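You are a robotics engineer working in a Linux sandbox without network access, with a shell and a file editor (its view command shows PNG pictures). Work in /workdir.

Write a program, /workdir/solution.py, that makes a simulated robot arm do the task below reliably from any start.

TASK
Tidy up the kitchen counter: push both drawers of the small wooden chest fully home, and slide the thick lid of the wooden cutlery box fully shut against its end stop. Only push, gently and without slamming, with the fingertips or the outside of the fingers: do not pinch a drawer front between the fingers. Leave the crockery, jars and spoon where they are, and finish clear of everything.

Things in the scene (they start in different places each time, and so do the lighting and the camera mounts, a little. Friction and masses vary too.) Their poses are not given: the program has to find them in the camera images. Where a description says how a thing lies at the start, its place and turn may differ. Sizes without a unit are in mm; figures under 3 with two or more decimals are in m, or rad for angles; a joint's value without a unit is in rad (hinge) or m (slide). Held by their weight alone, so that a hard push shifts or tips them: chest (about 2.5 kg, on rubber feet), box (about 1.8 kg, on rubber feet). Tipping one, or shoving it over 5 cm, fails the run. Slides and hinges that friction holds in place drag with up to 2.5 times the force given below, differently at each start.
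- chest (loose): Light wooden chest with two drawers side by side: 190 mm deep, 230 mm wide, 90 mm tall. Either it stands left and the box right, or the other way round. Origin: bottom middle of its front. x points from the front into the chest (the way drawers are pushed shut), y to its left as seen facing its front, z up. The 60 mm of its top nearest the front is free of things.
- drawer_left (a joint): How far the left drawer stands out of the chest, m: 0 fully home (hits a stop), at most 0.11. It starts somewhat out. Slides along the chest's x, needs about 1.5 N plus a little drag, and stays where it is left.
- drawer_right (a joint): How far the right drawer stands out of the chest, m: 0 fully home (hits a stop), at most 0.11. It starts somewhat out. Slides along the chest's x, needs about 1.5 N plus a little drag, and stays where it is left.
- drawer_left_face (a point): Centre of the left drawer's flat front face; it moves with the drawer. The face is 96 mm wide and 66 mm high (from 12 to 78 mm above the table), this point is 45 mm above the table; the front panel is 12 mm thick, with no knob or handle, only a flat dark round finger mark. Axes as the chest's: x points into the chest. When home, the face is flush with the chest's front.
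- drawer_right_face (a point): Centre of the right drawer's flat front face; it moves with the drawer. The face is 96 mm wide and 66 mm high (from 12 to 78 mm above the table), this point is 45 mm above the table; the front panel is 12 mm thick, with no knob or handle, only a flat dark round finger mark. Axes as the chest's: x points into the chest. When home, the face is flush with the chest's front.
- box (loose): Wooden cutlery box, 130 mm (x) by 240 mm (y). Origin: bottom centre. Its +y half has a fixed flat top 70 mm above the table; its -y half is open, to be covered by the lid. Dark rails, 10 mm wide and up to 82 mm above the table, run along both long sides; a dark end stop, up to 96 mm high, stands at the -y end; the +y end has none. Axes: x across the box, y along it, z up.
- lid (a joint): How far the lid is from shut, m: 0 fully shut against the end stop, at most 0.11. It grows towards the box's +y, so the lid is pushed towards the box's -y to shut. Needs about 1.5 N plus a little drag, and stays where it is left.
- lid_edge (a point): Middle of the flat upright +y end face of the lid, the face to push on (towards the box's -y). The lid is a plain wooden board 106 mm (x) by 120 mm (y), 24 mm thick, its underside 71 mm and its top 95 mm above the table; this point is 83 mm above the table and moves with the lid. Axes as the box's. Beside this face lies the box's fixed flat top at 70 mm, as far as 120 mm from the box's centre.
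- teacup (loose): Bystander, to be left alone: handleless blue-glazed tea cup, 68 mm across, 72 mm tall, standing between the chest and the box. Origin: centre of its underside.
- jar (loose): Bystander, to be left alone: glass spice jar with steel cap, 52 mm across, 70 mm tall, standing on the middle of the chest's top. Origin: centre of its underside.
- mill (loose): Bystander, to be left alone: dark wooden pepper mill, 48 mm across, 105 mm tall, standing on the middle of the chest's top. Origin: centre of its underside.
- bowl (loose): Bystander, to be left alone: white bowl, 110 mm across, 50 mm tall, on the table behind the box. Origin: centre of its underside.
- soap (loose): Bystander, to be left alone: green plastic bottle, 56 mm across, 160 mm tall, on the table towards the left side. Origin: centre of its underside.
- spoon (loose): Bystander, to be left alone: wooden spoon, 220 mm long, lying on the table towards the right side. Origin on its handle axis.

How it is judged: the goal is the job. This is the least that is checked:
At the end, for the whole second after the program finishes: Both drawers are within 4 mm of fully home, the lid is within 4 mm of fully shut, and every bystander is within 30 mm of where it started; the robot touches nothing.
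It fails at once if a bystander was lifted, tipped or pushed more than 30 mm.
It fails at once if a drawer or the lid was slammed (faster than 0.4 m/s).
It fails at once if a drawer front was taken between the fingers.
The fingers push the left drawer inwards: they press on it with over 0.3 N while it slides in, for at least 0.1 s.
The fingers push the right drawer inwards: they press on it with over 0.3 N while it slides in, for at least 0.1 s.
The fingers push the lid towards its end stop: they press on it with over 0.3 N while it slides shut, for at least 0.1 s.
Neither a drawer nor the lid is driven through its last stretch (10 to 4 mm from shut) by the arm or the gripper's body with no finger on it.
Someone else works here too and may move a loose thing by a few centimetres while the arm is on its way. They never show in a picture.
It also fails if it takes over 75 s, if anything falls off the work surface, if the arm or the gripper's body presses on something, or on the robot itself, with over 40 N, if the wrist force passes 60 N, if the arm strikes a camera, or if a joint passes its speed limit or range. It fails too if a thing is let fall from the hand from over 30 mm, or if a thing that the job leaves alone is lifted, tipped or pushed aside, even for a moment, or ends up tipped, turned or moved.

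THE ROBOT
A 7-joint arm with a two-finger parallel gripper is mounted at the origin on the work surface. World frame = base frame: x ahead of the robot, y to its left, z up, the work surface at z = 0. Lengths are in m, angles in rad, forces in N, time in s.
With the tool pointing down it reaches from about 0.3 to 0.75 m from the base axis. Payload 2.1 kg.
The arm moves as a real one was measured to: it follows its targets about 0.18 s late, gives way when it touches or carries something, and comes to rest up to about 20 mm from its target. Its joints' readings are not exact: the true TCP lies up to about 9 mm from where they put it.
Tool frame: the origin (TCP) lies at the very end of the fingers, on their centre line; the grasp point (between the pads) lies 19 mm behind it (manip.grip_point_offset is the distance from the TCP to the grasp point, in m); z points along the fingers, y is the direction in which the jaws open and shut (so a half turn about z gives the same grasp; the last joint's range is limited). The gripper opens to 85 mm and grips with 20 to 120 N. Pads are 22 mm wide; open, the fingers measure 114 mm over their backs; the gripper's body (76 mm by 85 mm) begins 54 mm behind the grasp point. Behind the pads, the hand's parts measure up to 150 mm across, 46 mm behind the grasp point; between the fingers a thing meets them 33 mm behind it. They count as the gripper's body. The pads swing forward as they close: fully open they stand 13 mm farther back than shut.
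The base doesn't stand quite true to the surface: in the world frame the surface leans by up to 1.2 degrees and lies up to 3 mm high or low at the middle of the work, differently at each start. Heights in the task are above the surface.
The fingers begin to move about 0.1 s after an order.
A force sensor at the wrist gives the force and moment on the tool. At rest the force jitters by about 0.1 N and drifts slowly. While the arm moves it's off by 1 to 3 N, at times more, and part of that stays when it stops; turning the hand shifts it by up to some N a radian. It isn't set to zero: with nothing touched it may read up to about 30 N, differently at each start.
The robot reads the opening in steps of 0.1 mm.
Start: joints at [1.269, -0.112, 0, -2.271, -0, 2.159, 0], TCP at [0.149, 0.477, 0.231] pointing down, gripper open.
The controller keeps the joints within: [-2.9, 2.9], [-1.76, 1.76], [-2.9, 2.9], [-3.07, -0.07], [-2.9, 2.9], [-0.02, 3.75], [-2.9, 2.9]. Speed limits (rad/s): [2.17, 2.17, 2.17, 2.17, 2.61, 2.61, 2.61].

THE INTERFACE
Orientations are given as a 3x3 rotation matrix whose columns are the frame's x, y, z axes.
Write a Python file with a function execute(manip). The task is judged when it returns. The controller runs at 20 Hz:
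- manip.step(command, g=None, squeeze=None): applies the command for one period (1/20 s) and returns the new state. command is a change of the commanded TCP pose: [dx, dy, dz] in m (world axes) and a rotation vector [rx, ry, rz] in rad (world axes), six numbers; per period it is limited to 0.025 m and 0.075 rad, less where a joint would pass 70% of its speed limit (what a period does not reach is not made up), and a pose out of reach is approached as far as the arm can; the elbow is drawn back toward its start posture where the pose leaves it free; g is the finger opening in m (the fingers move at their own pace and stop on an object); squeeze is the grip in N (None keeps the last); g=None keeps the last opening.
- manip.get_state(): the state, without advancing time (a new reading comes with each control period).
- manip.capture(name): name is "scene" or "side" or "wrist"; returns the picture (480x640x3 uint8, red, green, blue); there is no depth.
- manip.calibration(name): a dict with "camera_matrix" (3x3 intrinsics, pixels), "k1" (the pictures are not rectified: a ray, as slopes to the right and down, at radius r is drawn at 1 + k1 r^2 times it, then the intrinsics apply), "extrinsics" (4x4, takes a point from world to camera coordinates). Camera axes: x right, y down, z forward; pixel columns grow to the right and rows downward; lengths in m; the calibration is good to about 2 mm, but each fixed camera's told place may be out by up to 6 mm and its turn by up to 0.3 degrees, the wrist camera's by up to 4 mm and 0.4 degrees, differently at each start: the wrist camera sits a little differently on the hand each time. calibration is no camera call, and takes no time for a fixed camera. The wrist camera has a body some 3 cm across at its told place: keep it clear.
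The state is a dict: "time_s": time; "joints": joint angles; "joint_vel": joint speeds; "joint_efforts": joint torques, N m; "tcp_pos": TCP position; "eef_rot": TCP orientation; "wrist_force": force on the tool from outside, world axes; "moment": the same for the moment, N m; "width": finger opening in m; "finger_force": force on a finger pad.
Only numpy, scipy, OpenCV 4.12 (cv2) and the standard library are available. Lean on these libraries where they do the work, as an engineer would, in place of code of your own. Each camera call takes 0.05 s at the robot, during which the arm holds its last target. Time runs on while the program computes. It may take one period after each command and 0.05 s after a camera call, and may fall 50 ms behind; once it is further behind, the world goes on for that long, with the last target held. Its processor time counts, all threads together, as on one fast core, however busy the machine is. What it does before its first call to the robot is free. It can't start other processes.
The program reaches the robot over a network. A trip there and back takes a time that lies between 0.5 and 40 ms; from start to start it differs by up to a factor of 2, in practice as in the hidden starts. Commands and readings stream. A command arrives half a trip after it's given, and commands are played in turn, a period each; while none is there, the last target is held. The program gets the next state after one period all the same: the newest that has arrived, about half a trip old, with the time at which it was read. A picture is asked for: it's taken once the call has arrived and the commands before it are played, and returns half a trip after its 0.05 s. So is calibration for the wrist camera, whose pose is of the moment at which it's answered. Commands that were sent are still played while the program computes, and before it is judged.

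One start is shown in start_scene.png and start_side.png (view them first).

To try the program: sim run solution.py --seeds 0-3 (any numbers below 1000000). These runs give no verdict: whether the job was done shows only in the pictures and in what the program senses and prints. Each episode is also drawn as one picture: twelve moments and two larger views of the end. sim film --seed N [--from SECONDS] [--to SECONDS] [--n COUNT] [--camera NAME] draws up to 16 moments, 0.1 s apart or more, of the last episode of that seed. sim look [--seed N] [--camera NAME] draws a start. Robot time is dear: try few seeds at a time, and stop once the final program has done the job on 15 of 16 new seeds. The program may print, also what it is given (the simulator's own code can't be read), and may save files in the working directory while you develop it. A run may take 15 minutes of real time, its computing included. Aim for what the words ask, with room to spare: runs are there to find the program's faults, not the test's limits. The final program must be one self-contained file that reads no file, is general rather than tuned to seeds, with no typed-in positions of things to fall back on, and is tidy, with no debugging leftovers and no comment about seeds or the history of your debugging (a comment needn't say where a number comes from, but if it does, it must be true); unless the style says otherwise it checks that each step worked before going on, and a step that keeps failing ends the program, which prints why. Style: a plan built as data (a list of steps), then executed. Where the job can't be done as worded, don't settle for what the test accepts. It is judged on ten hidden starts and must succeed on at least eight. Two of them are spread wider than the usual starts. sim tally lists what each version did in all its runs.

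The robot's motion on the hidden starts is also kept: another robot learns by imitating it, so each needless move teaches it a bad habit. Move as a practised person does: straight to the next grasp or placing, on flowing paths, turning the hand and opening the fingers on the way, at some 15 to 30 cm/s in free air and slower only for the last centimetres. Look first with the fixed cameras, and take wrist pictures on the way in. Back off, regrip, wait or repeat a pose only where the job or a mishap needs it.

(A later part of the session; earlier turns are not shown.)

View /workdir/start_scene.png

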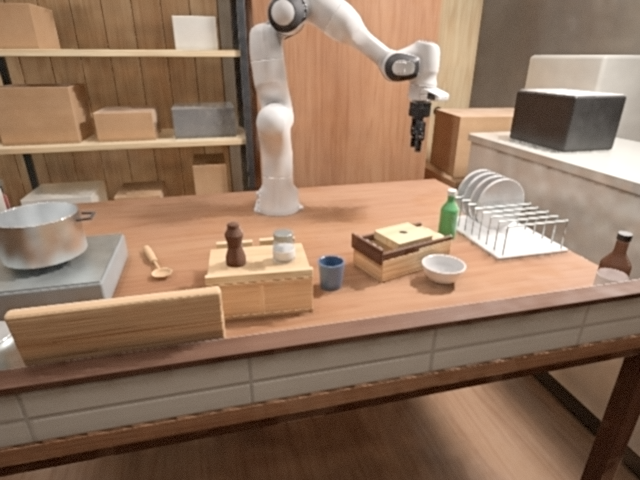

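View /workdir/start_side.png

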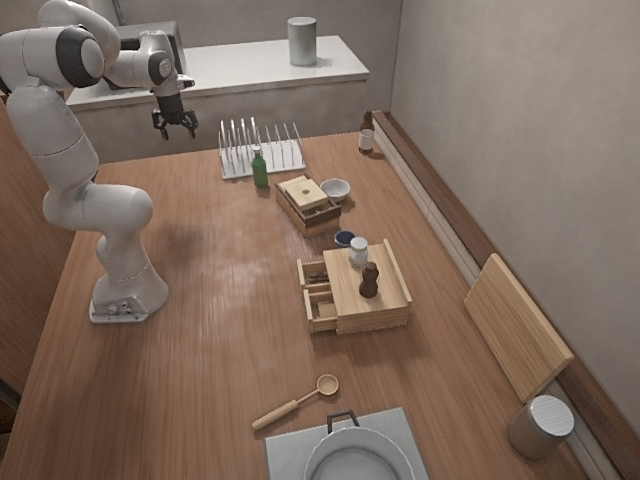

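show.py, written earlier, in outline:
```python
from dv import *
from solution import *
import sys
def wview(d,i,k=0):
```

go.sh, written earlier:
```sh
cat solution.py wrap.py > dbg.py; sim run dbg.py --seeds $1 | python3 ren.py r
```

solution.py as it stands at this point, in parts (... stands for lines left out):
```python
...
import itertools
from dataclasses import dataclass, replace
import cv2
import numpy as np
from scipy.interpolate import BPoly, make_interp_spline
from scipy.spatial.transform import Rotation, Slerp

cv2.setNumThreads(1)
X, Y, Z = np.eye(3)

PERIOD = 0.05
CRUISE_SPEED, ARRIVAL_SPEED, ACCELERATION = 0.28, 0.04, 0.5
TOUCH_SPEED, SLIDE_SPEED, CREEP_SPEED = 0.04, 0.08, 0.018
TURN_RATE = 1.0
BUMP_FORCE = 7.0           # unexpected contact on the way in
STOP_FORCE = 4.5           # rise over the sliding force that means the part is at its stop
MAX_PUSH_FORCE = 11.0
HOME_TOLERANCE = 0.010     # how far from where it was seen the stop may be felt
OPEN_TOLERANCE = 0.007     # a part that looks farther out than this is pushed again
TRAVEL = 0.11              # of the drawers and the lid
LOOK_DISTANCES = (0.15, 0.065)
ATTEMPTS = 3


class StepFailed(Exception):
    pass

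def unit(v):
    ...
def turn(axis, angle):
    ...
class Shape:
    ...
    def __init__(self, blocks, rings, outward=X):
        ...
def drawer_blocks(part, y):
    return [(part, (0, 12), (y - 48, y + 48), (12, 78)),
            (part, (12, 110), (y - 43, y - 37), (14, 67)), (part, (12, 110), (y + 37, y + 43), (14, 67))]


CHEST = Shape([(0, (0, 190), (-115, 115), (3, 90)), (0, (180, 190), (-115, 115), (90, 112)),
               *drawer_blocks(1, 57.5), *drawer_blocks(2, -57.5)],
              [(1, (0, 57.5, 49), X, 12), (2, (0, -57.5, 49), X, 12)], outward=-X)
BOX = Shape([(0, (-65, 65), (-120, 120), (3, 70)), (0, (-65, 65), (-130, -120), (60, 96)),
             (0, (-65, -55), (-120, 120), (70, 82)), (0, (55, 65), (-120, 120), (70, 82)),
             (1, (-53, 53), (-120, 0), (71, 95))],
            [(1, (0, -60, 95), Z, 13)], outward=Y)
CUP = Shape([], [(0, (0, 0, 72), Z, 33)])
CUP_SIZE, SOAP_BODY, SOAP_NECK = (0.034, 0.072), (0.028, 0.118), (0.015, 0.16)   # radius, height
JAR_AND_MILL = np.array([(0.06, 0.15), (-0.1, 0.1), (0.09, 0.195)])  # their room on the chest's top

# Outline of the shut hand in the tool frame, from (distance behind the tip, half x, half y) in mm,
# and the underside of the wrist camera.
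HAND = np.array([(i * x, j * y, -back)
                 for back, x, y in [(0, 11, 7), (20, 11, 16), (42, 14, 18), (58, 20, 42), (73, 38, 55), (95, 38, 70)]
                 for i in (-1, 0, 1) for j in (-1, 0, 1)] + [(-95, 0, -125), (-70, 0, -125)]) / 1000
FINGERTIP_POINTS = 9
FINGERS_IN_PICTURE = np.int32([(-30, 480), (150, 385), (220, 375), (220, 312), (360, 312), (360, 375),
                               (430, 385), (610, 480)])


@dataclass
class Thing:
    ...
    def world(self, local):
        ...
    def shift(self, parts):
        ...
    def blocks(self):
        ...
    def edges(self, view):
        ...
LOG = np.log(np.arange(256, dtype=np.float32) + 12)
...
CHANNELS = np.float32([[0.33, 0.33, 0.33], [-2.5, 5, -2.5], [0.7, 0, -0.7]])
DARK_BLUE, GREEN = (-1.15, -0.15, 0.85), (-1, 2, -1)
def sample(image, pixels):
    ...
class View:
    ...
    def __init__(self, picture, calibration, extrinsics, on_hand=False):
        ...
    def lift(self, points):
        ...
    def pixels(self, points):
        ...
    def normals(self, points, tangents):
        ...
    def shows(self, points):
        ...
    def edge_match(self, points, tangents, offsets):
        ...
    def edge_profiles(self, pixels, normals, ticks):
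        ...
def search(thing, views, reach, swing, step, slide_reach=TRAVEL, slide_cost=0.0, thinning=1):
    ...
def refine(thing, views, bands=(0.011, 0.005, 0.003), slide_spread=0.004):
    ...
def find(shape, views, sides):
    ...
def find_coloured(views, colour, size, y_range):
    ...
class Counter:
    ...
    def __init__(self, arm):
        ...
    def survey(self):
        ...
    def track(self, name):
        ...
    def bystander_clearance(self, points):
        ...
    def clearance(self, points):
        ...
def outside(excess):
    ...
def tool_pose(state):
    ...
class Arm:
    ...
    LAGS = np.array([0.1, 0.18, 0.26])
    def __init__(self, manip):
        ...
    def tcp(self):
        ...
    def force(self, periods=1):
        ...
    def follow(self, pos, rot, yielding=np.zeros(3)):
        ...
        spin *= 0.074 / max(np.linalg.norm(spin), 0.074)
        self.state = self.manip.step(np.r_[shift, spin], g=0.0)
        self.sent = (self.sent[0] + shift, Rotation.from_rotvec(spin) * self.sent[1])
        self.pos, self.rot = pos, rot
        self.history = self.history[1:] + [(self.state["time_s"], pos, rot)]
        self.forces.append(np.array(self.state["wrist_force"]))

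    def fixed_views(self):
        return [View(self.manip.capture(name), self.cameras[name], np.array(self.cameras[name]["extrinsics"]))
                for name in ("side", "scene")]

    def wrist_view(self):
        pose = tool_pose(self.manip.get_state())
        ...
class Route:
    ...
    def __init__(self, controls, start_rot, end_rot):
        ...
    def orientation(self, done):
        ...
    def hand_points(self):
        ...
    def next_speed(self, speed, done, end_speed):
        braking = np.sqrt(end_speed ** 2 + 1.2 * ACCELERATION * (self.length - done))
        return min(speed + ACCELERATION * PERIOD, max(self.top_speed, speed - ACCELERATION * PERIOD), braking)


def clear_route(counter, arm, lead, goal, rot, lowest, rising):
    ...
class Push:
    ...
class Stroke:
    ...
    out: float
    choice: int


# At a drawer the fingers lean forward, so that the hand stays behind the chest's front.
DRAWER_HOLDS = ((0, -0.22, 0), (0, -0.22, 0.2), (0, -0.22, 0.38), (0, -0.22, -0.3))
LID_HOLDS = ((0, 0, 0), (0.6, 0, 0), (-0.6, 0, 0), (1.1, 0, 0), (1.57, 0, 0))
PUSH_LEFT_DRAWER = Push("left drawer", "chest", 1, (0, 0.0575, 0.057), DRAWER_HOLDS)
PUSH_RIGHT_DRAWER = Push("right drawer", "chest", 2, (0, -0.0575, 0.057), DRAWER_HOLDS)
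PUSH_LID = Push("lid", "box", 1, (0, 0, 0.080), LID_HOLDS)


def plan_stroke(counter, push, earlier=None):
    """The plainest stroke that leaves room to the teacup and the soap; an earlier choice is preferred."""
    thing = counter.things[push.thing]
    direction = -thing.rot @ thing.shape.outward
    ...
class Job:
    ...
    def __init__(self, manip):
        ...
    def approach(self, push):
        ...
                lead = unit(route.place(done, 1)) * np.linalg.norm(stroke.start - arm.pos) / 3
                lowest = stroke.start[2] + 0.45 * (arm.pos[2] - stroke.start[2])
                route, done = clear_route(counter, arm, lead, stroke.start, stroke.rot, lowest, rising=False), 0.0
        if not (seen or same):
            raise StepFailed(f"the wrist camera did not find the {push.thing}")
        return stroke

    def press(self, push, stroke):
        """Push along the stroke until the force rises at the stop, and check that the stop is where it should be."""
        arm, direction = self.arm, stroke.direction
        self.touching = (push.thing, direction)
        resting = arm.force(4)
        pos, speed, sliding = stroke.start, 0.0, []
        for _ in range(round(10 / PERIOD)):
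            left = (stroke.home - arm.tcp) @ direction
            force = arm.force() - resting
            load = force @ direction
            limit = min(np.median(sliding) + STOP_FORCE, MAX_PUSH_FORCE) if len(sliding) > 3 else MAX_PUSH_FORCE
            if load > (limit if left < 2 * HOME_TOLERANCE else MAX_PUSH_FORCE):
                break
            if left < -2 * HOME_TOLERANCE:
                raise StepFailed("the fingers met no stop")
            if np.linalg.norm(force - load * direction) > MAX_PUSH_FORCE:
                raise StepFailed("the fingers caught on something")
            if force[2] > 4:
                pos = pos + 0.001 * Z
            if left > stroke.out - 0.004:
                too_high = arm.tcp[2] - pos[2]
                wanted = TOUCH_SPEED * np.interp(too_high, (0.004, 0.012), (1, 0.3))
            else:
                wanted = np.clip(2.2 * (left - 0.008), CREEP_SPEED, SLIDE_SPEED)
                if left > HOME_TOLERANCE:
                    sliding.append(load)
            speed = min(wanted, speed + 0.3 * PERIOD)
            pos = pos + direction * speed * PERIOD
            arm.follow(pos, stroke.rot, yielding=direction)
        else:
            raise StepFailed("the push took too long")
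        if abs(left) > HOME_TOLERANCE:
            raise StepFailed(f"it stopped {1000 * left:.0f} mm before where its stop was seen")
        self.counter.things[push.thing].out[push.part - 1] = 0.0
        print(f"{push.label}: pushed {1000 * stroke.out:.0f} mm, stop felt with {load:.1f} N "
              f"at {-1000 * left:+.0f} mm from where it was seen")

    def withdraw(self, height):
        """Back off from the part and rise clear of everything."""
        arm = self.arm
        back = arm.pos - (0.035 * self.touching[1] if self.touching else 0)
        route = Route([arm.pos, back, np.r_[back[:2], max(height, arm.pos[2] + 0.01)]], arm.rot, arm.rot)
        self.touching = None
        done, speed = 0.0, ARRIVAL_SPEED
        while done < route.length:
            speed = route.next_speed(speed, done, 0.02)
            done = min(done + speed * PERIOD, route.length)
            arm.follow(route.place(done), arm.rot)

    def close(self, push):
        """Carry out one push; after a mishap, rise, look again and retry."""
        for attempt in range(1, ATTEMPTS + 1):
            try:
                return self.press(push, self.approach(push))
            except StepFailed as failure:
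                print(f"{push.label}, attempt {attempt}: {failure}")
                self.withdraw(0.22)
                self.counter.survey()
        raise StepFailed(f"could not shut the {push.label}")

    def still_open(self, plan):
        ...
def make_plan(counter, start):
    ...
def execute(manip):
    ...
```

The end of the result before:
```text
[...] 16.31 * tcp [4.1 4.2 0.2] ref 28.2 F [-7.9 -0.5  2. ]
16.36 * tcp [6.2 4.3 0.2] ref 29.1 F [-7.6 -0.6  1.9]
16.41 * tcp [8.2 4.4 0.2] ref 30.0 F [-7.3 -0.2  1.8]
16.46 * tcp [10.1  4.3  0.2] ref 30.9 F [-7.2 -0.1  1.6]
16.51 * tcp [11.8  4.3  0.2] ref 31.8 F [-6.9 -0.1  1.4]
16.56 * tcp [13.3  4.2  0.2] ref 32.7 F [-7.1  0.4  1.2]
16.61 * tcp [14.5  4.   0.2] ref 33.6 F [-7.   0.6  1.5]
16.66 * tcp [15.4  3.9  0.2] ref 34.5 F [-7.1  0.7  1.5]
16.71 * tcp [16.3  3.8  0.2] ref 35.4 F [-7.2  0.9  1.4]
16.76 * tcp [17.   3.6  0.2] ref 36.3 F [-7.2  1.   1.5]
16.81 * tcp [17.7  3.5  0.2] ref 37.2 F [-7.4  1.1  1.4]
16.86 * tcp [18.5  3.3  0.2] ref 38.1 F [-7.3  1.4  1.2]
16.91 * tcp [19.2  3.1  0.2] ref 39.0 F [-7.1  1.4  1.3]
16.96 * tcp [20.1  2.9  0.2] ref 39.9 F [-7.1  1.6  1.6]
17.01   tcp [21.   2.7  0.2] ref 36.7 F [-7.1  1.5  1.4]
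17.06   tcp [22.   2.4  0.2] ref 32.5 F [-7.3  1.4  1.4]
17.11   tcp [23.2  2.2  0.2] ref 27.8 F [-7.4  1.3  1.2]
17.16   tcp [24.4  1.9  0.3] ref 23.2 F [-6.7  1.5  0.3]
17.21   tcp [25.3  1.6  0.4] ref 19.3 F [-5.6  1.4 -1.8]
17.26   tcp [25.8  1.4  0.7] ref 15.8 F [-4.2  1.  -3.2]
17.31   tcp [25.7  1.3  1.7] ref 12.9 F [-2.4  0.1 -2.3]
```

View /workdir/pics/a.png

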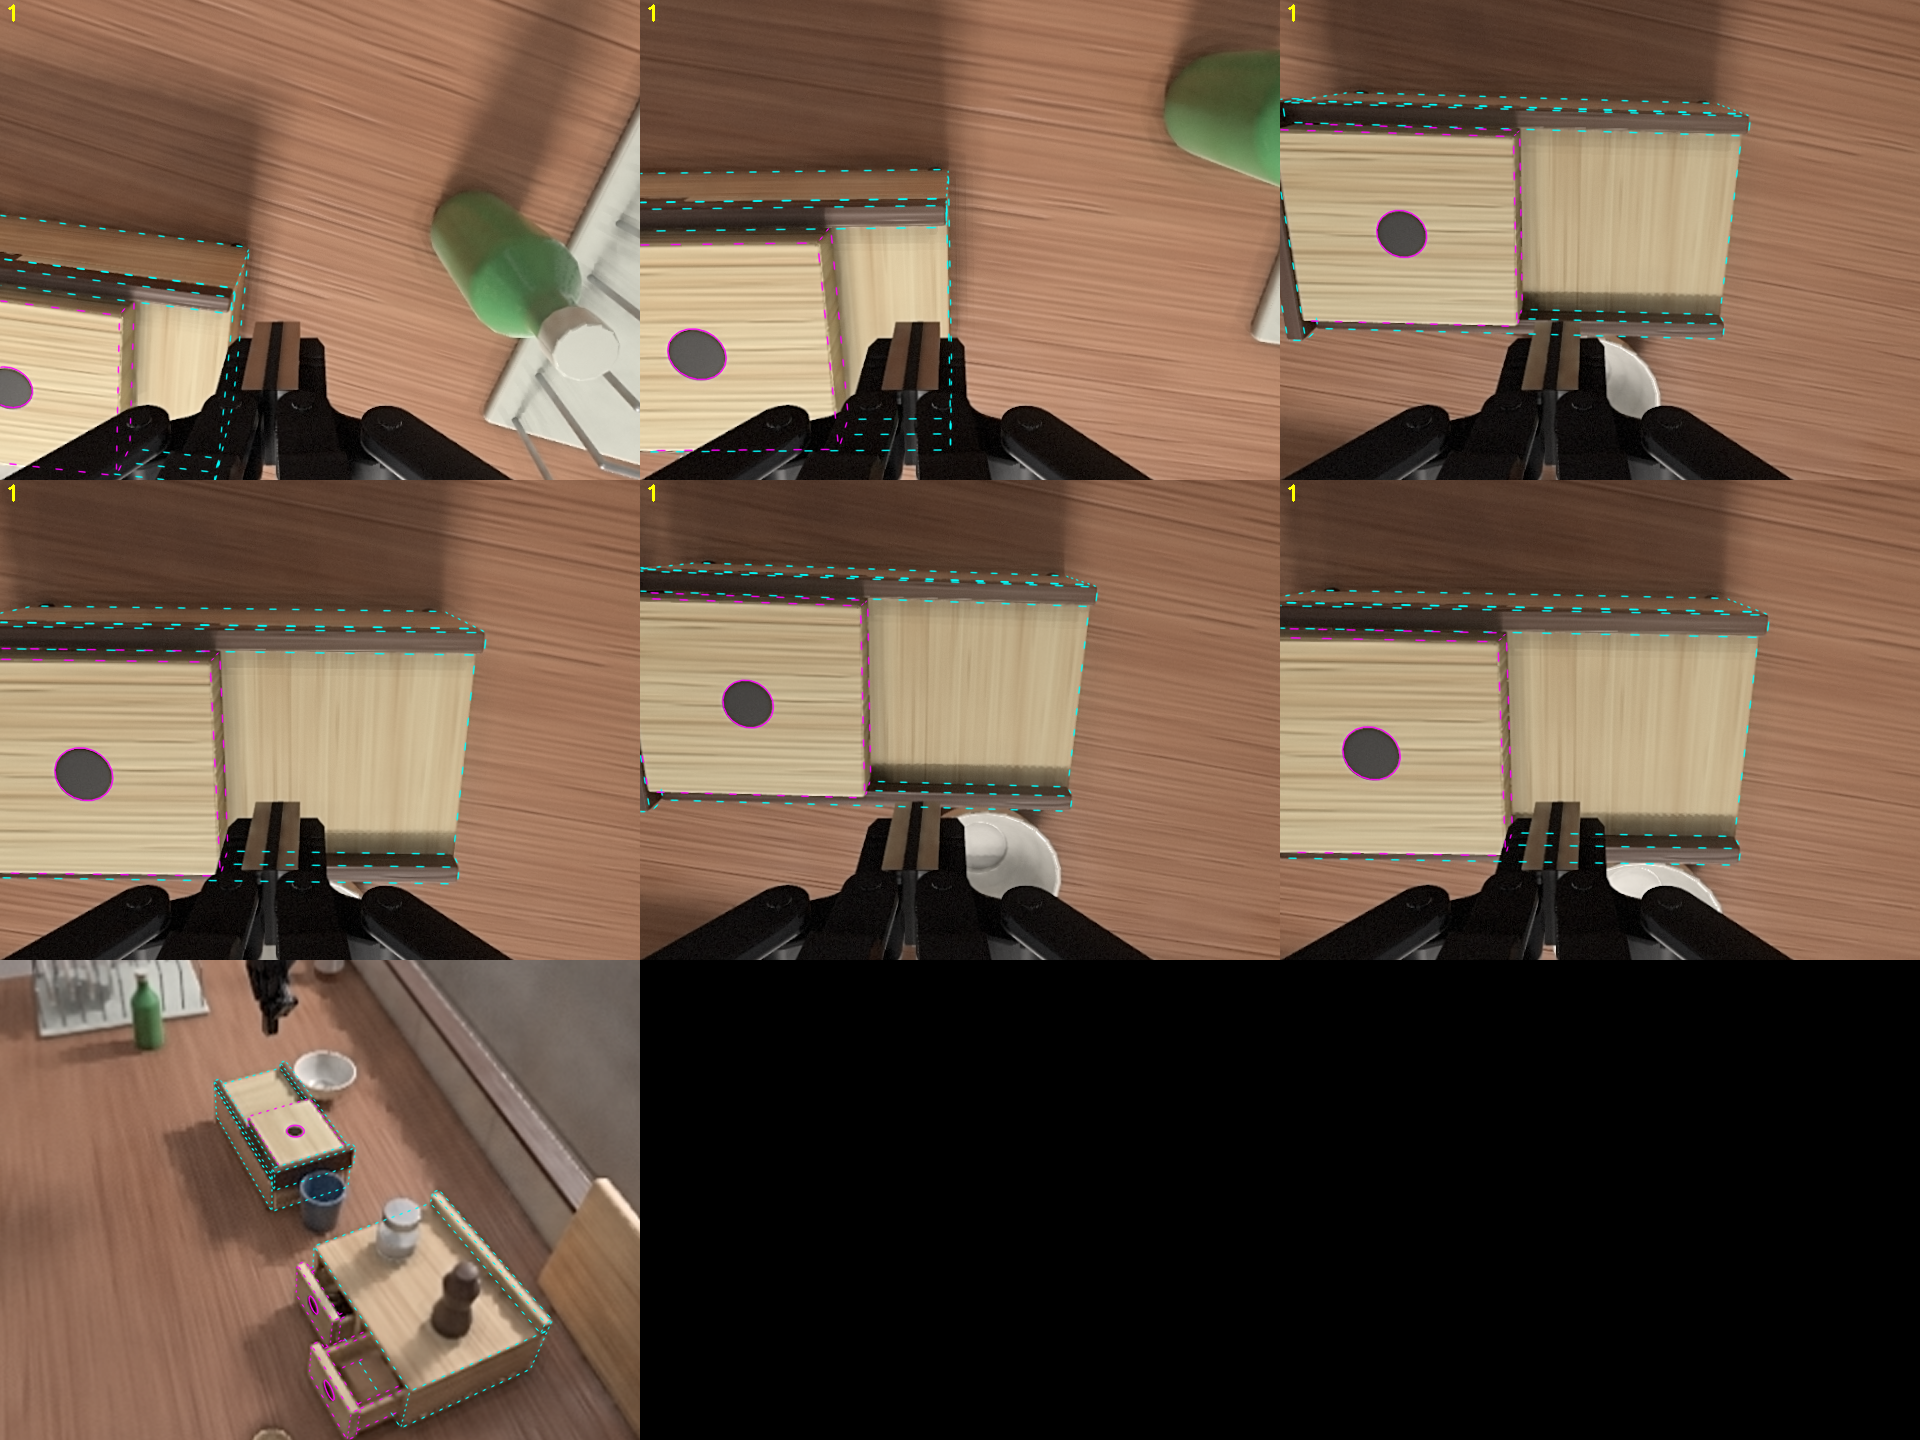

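```bash
cd /workdir; python3 - <<'E'
s=open('solution.py').read()
a=s.index("PERIOD = 0.05");b=s.index("TRAVEL = 0.11")
s=s[:a]+'''PERIOD = 0.05
CRUISE_SPEED, ARRIVAL_SPEED = 0.28, 0.04
ACCELERATION, BRAKING = 0.5, 0.22
TOUCH_SPEED, SLIDE_SPEED, CREEP_SPEED = 0.06, 0.08, 0.02
TURN_RATE = 1.0
BUMP_FORCE = 6.0           # unexpected contact on the way in
STOP_FORCE = 1.8           # rise over the sliding force that shows the part is at its stop
STIFFEST_SLIDE = 4.0       # sliding force assumed until it has been felt
HOME_TOLERANCE = 0.008     # how far from where it was seen the stop may be felt
OPEN_TOLERANCE = 0.005     # a part that looks farther out than this is not shut
'''+s[b:]
s=s.replace("LOOK_DISTANCES = (0.15, 0.065)","LOOK_DISTANCES = (0.125, 0.05)").replace("1.2 * ACCELERATION * (self","2 * BRAKING * (self")
s=s.replace("FINGERTIP_POINTS = 9","FINGERTIP_POINTS = 18").replace("(20, 11, 16)","(12, 11, 15)")
s=s.replace("y and x\n","y and x\n    max_force: float  # somewhat less than it takes to shove the whole thing\n")
s=s.replace("DRAWER_HOLDS)\n","DRAWER_HOLDS, 8.5)\n").replace("0.080), LID_HOLDS)","0.081), LID_HOLDS, 6.5)")
s=s.replace('''    def fixed_views(self):''','''    def unload(self, direction):
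        """Give up the lead that the reference has built up along the direction of a push."""
        self.pos = self.pos + direction * ((self.tcp - self.pos) @ direction)
        self.trim[:3] -= direction * (self.trim[:3] @ direction)
        self.history = [(time, self.pos, rot) for time, _, rot in self.history]

    def fixed_views(self):''')
a=s.index("    def press(");b=s.index("    def withdraw")
s=s[:a]+'''    def press(self, push, stroke):
        """Push along the stroke until the part is felt at its stop, and check that the stop is where it was seen."""
        self.touching = (push.thing, stroke.direction)
        try:
            left, load = self.slide(push, stroke)
        finally:
            self.arm.unload(stroke.direction)
        if abs(left) > HOME_TOLERANCE:
            raise StepFailed(f"it stopped {1000 * left:.0f} mm before where its stop was seen")
        self.counter.things[push.thing].out[push.part - 1] = 0.0
        print(f"{push.label}: pushed {1000 * stroke.out:.0f} mm, stop felt with {load:.1f} N "
              f"at {-1000 * left:+.0f} mm from where it was seen")

    def slide(self, push, stroke):
        """Advance until the fingers stall under a rising force; returns the distance left and that force."""
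        arm, direction = self.arm, stroke.direction
        resting = arm.force(4)
        pos, lefts, sliding = stroke.start, [], []
        while len(lefts) < 8 / PERIOD:
            left = (stroke.home - arm.tcp) @ direction
            lefts.append(left)
            force = arm.force(3) - resting
            load = -force @ direction
            rise = load - (np.median(sliding[-10:]) if len(sliding) > 2 else STIFFEST_SLIDE)
            stalled = len(lefts) > 4 and lefts[-5] - left < 0.0012
            near = left < 1.5 * HOME_TOLERANCE
            if load > push.max_force or near and rise > STOP_FORCE * (1 if stalled else 2):
                return left, load
            if left < -1.3 * HOME_TOLERANCE:
                raise StepFailed("the fingers met no stop")
            if np.linalg.norm(force + load * direction) > push.max_force:
                raise StepFailed("the fingers caught on something")
            if force[2] > 3:     # the tips are dragging on what lies below them
                pos = pos + 0.001 * Z
            if left > stroke.out - 0.003:
                speed = TOUCH_SPEED * np.interp(arm.tcp[2] - pos[2], (0.006, 0.014), (1, 0.3))
            else:
                speed = SLIDE_SPEED
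                if left > 0.6 * HOME_TOLERANCE and not stalled:
                    sliding.append(load)
            pos = pos + direction * PERIOD * np.clip(2.6 * (left - 0.008), CREEP_SPEED, speed)
            arm.follow(pos, stroke.rot, yielding=direction)
        raise StepFailed("the push took too long")

'''+s[b:]
s=s.replace('''                self.counter.survey()
        raise StepFailed(f"could not''','''                self.counter.survey()
                if self.counter.things[push.thing].out[push.part - 1] < OPEN_TOLERANCE / 2:
                    return print(f"{push.label}: seen to be shut")
        raise StepFailed(f"could not''')
open('solution.py','w').write(s)
E
sh go.sh 1; python3 show.py pf 1 | awk 'NR%2==0 || /drawer|lid/'
```

View /workdir/pics/a.png

```text
seed 1: ran (15.97 s, 0.57 s of it while the program computed)
  peaks (forces smoothed over 0.04 s; joint_speed as a share of its limit): {'wrist_N': 6.72, 'joint_speed': 0.35}
  printed:
     look 2.49 cpu 116 box True tcp [516. 351. 186.] pos [610.2 226.8   2.2] d [8.3 1.9 6.6] yaw 9.2 [63.7] sup 0.44 cup d [0. 0. 0.] 0.00
     look 2.85 cpu 69 box True tcp [574. 333. 134.] pos [607.7 226.    4.7] d [-2.4 -0.9  2.5] yaw 8.3 [65.9] sup 0.49 cup d [0. 0. 0.] 0.00
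    lid: pushed 66 mm, stop felt with 4.3 N at +0 mm from where it was seen
     look 7.61 cpu 46 chest True tcp [ 535. -146.  166.] pos [ 611.  -284.9    3.9] d [ 6.  -7.2  8.6] yaw 8.6 [29.1 68.4] sup 0.52 cup d [0. 0. 0.] 0.00
     look 7.97 cpu 45 chest True tcp [ 526. -211.  116.] pos [ 609.  -285.3    7.4] d [-1.9 -0.4  3.5] yaw 9.0 [28.7 69. ] sup 0.56 cup d [0. 0. 0.] 0.00
    left drawer: pushed 29 mm, stop felt with 5.2 N at +2 mm from where it was seen
     look 11.03 cpu 71 chest True tcp [ 512. -328.  123.] pos [ 614.8 -286.7    4.8] d [ 5.8 -1.4 -2.7] yaw 8.7 [ 0.2 70.4] sup 0.54 cup d [0. 0. 0.] 0.00
    right drawer: pushed 70 mm, stop felt with 3.6 N at -2 mm from where it was seen
    seen at the end: lid 2.5 mm, left drawer -0.5 mm, right drawer -3.0 mm
    done: both drawers and the lid are shut
    T 14.6667
seed 1 drawn, picture: /workdir/pics/film_29_1.png
1 run
lid 0.06589834881006491 0
3.01   tcp [-92.9  -8.3  33.4] ref -89.8 F [-0.4 -0.7  0.1]
3.11   tcp [-91.1  -2.1  20.9] ref -89.9 F [ 0.3 -0.1  0.2]
3.21   tcp [-90.8   1.3  10.5] ref -89.9 F [ 0.   0.2 -0.5]
3.31 * tcp [-91.7   2.4   2.7] ref -87.0 F [-0.7 -0.7  0. ]
3.41 * tcp [-92.6   2.5  -1.7] ref -81.0 F [-0.5 -0.6  0.3]
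3.51 * tcp [-91.5   3.4  -2.4] ref -75.0 F [-1.  -1.3  0.9]
3.61 * tcp [-87.5   5.5  -2.6] ref -69.0 F [-0.7 -0.7  0.2]
3.71 * tcp [-82.1   7.9  -2.7] ref -63.0 F [-0.5 -0.5  0.4]
3.81 * tcp [-76.3   9.5  -2.7] ref -57.0 F [-0.3 -0.4  0.5]
3.91 * tcp [-70.6   9.   -2.6] ref -51.0 F [-0.4 -1.   0.5]
4.01 * tcp [-66.4   7.8  -2. ] ref -45.0 F [-2.7  0.5 -0.8]
4.11 * tcp [-63.9   6.4  -1.3] ref -39.0 F [-2.8  1.2 -0.5]
4.21 * tcp [-60.2   4.8  -0.6] ref -32.0 F [-2.5  1.  -0.3]
4.31 * tcp [-54.8   3.3  -0.1] ref -24.0 F [-2.7  1.3 -0.4]
4.41 * tcp [-47.8   2.4   0.2] ref -16.0 F [-3.   0.8  0.4]
4.51 * tcp [-39.6   2.    0.4] ref -8.0 F [-3.   1.2  0.1]
4.61 * tcp [-31.    1.9   0.4] ref -0.4 F [-2.5  1.6  0.2]
4.71 * tcp [-22.6   1.8   0.4] ref 5.0 F [-1.7  1.6 -0.2]
4.81 * tcp [-15.1   1.5   0.5] ref 8.3 F [-2.3  1.3  0.3]
4.91 * tcp [-9.5  0.8  0.6] ref 10.3 F [-2.1  1.1  0.2]
5.01 * tcp [-6.2  0.1  0.7] ref 12.3 F [-2.2  1.   0.4]
5.11 * tcp [-4.5 -0.5  0.7] ref 14.3 F [-2.4  1.3  0.4]
5.21 * tcp [-3.3 -0.7  0.7] ref 16.3 F [-2.6  1.4  0.5]
5.31 * tcp [-1.9 -0.7  0.7] ref 18.3 F [-2.7  0.9  0.8]
5.41 * tcp [-0.1 -0.6  0.7] ref 20.3 F [-2.4  0.7  0.7]
5.51 * tcp [ 0.1 -0.6  0.7] ref 22.3 F [-4.   1.   0.8]
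5.61 * tcp [ 0.2 -0.6  0.7] ref 24.3 F [-4.6  0.8  0.8]
5.71   tcp [-0.  -0.7  0.7] ref -7.2 F [-3.6  0.9  0.6]
5.81   tcp [-2.5 -1.4  0.6] ref -14.4 F [ 0.4 -0.6  0.6]
5.91   tcp [-9.  -2.6  1.7] ref -12.6 F [-0.7 -1.2 -0.7]
left drawer 0.028687802562788915 0
8.18   tcp [-57.3  11.7  30.8] ref -52.1 F [ 0.  -0.5  0.1]
8.28   tcp [-55.2   5.6  18.8] ref -52.6 F [-0.2 -0.1  0. ]
8.38   tcp [-53.6   2.3   8.3] ref -52.7 F [ 0.2 -0.1  0.6]
8.47 * tcp [-52.8   0.8   0.3] ref -47.3 F [ 0.4  0.1 -0.9]
8.57 * tcp [-51.2   0.5  -3.8] ref -41.3 F [-0.1  0.1 -0.8]
8.68 * tcp [-46.5   0.5  -3.2] ref -35.3 F [-0.3  0.1 -0.7]
8.78 * tcp [-39.7   0.3  -0.3] ref -29.3 F [ 0.2  0.1 -0.1]
8.88 * tcp [-32.6   0.3   2.3] ref -23.3 F [ 0.  -0.   0.4]
8.97 * tcp [-27.5   0.2   2.6] ref -17.5 F [-3.4  1.1  2.4]
9.07 * tcp [-23.7   0.    2.1] ref -12.7 F [-3.3  1.   2.5]
9.18 * tcp [-19.1   0.1   2.1] ref -8.9 F [-2.8  1.1  2.7]
9.28 * tcp [-14.3   0.2   2. ] ref -6.3 F [-2.9  1.5  2.9]
9.38 * tcp [-10.2   0.2   1.7] ref -4.3 F [-3.1  0.7  2.9]
9.47 * tcp [-7.2 -0.1  1.1] ref -2.3 F [-2.9  1.1  2.7]
9.57 * tcp [-5.1 -0.2  0.6] ref -0.3 F [-2.8  1.5  3.1]
9.68 * tcp [-3.2 -0.2  0.5] ref 1.7 F [-2.7  1.3  2.6]
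9.78 * tcp [-1.3 -0.2  0.6] ref 3.7 F [-3.2  1.2  2.8]
9.88 * tcp [ 0.5 -0.1  0.6] ref 5.7 F [-3.   1.2  2.7]
9.97 * tcp [ 2.  -0.   0.5] ref 7.7 F [-6.3  1.6  5.2]
10.07 * tcp [ 2.  -0.1  0.6] ref 9.7 F [-5.1  1.4  3.3]
10.18   tcp [ 2.  -0.   0.7] ref -1.2 F [-5.5  1.4  2.3]
10.28   tcp [ 1.6 -0.3  0.5] ref -11.1 F [0.1 0.7 0.5]
10.38   tcp [-1.1 -2.7 -0.1] ref -23.7 F [1.2 0.3 0. ]
10.47   tcp [-8.  -6.6  0.6] ref -36.5 F [ 1.2  0.1 -1. ]
right drawer 0.07037568585285874 0
11.24   tcp [-111.3   20.6   44.4] ref -95.0 F [-0.8  1.   0.8]
11.34   tcp [-110.8   14.3   31.8] ref -94.6 F [-0.5  1.   0.6]
11.44   tcp [-105.3    9.    18.7] ref -94.4 F [-0.1 -0.6 -0.1]
11.54 * tcp [-99.    5.3   6.5] ref -93.0 F [-0.  -0.2  0.2]
11.64 * tcp [-94.9   2.9  -2.8] ref -87.2 F [ 0.5 -0.1 -0.5]
11.74 * tcp [-92.4   1.2  -6.6] ref -81.2 F [ 0.2  0.  -0.4]
11.84 * tcp [-87.8  -0.9  -4.8] ref -75.2 F [-0.2 -0.1  0.6]
11.94 * tcp [-81.3  -2.1  -0.6] ref -69.2 F [ 0.4 -0.2  0.6]
12.04 * tcp [-74.4  -2.    3. ] ref -63.2 F [0.8 0.2 0.7]
12.14 * tcp [-70.1  -1.7   3.2] ref -57.2 F [-2.2  0.8  1.9]
12.24 * tcp [-65.6  -1.7   2.9] ref -51.2 F [-2.2  0.7  2.7]
12.34 * tcp [-59.8  -1.5   2.7] ref -43.2 F [-1.8  0.   2.3]
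12.44 * tcp [-53.5  -1.3   2.6] ref -35.2 F [-2.   0.2  2.7]
12.54 * tcp [-46.5  -1.    2.5] ref -27.2 F [-2.4  0.5  2.9]
12.64 * tcp [-38.6  -0.8   2.2] ref -19.2 F [-2.   0.3  2.8]
12.74 * tcp [-30.4  -0.5   1.7] ref -11.7 F [-2.5 -0.2  3.1]
12.84 * tcp [-22.3  -0.3   1. ] ref -6.4 F [-1.5  0.4  2.7]
12.94 * tcp [-15.   -0.1   0.3] ref -3.2 F [-1.1  0.5  2.7]
13.04 * tcp [-9.2 -0.  -0.6] ref -1.2 F [-1.7  0.5  2.7]
13.14 * tcp [-5.4 -0.1 -1.3] ref 0.8 F [-1.5  1.   2.5]
13.24 * tcp [-3.1 -0.1 -1.6] ref 2.8 F [-1.6  0.9  2.2]
13.34 * tcp [-1.9 -0.1 -1.7] ref 4.8 F [-3.5  1.1  3.2]
13.44 * tcp [-1.9 -0.1 -1.5] ref 6.8 F [-4.1  1.   2.5]
13.54   tcp [-1.9 -0.1 -1.5] ref -9.4 F [-3.5  0.7  2.5]
13.64   tcp [-3.3 -0.9 -2. ] ref -19.0 F [0.8 0.7 0.3]
13.74   tcp [-7.4 -3.2 -2.5] ref -26.8 F [ 1.2  0.1 -0.2]
```

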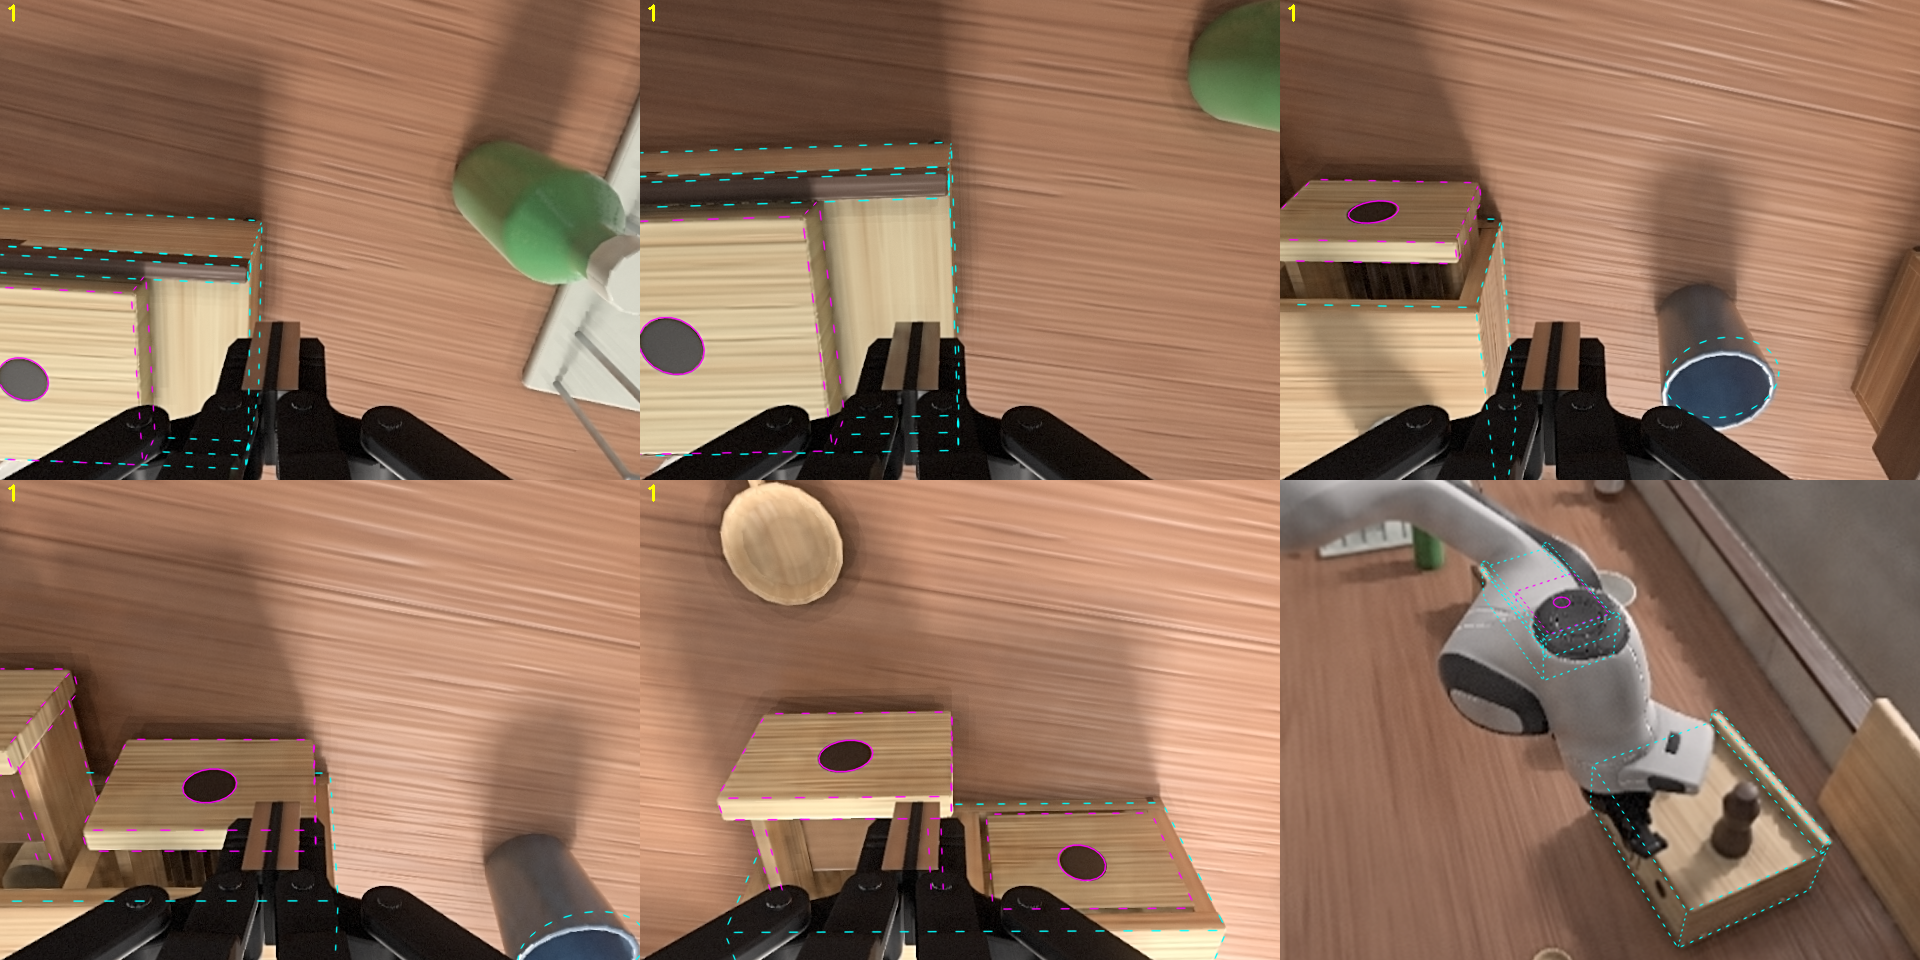

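```bash
cd /workdir; cat > plot.py <<'E'
from show import *
rows=[]
for s in sys.argv[1:]:
    d=rd(s);S=d['steps'];t=np.array([x[0]['time_s'] for x in S]);tcp=np.array([x[0]['tcp_pos'] for x in S]);ref=np.array([x[1] for x in S]);sent=np.array([x[2] for x in S])
    due=np.array([np.mean([np.interp(t-l,t,ref[:,k]) for l in Arm.LAGS],0) for k in range(3)]).T
    v=np.linalg.norm(np.gradient(tcp,t,axis=0),axis=1)
    W=1500;im=np.full((600,W+450,3),255,np.uint8)
    def pl(y,y0,sc,c): cv2.polylines(im,[np.int32(np.c_[t/t[-1]*W,y0-y*sc])],False,c,1,cv2.LINE_AA)
    for y0 in (60,100,140,260,300,340,590): cv2.line(im,(0,y0),(W,y0),(200,200,200))
    for k,c in enumerate(((0,0,255),(0,160,0),(255,0,0))): pl((tcp-due)[:,k],100,4000,c);pl((sent-ref)[:,k],300,4000,c)
    pl(v,590,600,(0,0,0));pl(tcp[:,2],590,600,(255,0,0));pl(np.array([x[3].any() for x in S])*1.,590,10,(0,0,255))
    for P,c in ((ref,(0,0,255)),(tcp,(0,0,0))):
        cv2.polylines(im,[np.int32(np.c_[W+225-P[:,1]*450,400-P[:,0]*500])],False,c,1,cv2.LINE_AA)
        cv2.polylines(im,[np.int32(np.c_[W+225-P[:,1]*450,590-P[:,2]*500])],False,c,1,cv2.LINE_AA)
    print([round(b['time_s']-a['time_s'],3) for n,_,a,b in d['raw']])
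    rows.append(im)
cv2.imwrite('pics/b.png',np.vstack(rows))
E
python3 plot.py 1
```

View /workdir/pics/b.png

```text
[0.058, 0.058, 0.058, 0.058, 0.058, 0.058, 0.067, 0.067, 0.058]
```

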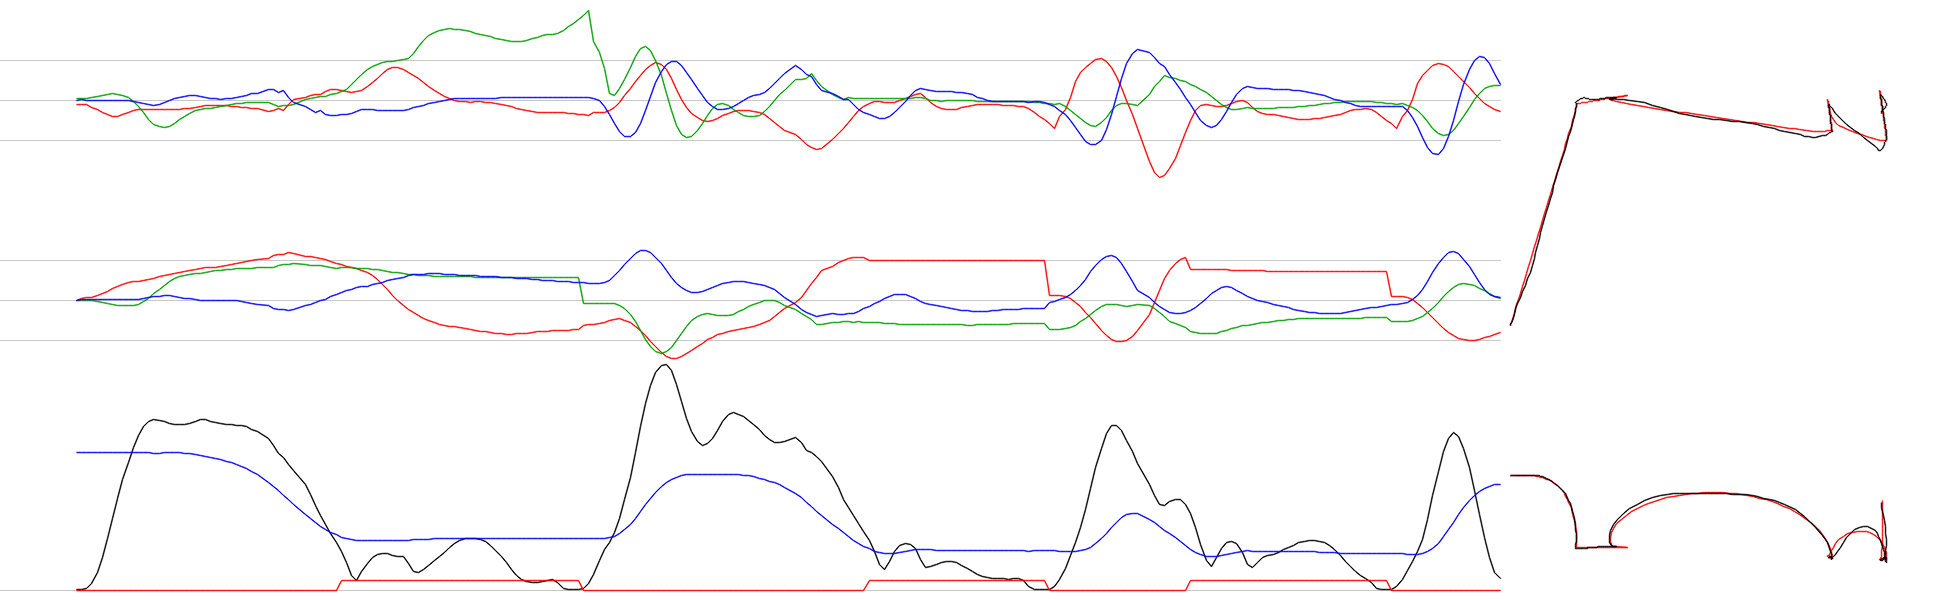

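```bash
cd /workdir; cat > t8.py <<'E'
from show import *
np.set_printoptions(precision=4)
DH=[(0,.333,0),(0,0,-1),(0,.316,1),(.0825,0,1),(-.0825,.384,-1),(0,0,1),(.088,0,1)]
def jac(q,tcp):
    R=np.eye(3);p=np.zeros(3);c=[]
    for (a,d,al),qi in zip(DH,q):
        p=p+R[:,0]*a;R=R@turn(X,al*np.pi/2)@turn(Z,qi);p=p+R[:,2]*d
        c.append(np.r_[np.cross(R[:,2],tcp-p),R[:,2]])
    return np.array(c).T,R.T@(tcp-p)
sets=[]
f=pickle.load(open('data/f0.pkl','rb'));sets.append([(s,p,False) for p,R,s in f['log']])
for s in sys.argv[1:]: sets.append([(x[0],x[2],x[3].any()) for x in rd(s)['steps']])
for S in sets:
    t=np.array([x[0]['time_s'] for x in S]);tcp=np.array([x[0]['tcp_pos'] for x in S]);sent=np.array([x[1] for x in S]);qd=np.array([x[0]['joint_vel'] for x in S])
    J=np.array([jac(x[0]['joints'],x[0]['tcp_pos'])[0] for x in S]);v=np.gradient(tcp,t,axis=0)
    ok=~np.convolve([x[2] for x in S],np.ones(7),'same').astype(bool)&(np.linalg.norm(v,axis=1)>.03)
    print(jac(S[50][0]['joints'],tcp[50])[1])
    for lag in (.10,.13,.16,.19):
        dl=np.array([np.mean([np.interp(t-l,t,sent[:,k]) for l in (lag-.06,lag,lag+.06)],0) for k in range(3)]).T
        e=(dl-tcp)[ok].ravel()
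        A=(J[:,:3]*np.tanh(qd/.03)[:,None])[ok].reshape(-1,7)[:,:6]
        w=np.linalg.lstsq(A,e,rcond=None)[0]
        r=unit(tcp*[1,1,0]);B=np.stack([r,np.cross(Z,r),0*r+Z],2);A2=(B*np.tanh(np.einsum('nij,ni->nj',B,v)/.02)[:,None])[ok].reshape(-1,3)
        w2=np.linalg.lstsq(A2,e,rcond=None)[0]
        print(lag,'raw %.1f joint %.1f cart %.1f'%tuple(1e3*np.std(x) for x in (e,e-A@w,e-A2@w2)),w,w2)
E
python3 t8.py 1
```

```text
[-0.     -0.      0.2804]
0.1 raw 12.3 joint 7.7 cart 7.5 [0.0247 0.0184 0.0206 0.0201 0.0217 0.0184] [0.0103 0.0138 0.0076]
0.13 raw 9.9 joint 6.6 cart 6.5 [0.0193 0.0145 0.0142 0.0173 0.0085 0.0179] [0.0086 0.01   0.0057]
0.16 raw 7.7 joint 5.6 cart 5.7 [ 0.0139  0.0105  0.0078  0.0145 -0.0043  0.0174] [0.0069 0.0062 0.0038]
0.19 raw 6.1 joint 4.9 cart 5.2 [ 0.0084  0.0064  0.0014  0.0116 -0.0167  0.0168] [0.0051 0.0023 0.0018]
[ 0.     -0.      0.2804]
0.1 raw 16.1 joint 8.7 cart 7.7 [0.0217 0.0445 0.0161 0.0389 0.0305 0.0242] [0.0175 0.0159 0.0139]
0.13 raw 12.6 joint 7.2 cart 6.2 [0.0152 0.0363 0.0108 0.0328 0.0292 0.0221] [0.0153 0.0107 0.0106]
0.16 raw 9.4 joint 5.8 cart 4.9 [0.0087 0.028  0.0055 0.0266 0.0289 0.0201] [0.0129 0.0055 0.0073]
0.19 raw 6.9 joint 4.7 cart 4.2 [0.0021 0.0196 0.0004 0.0203 0.0308 0.0181] [0.0105 0.0002 0.0039]
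```

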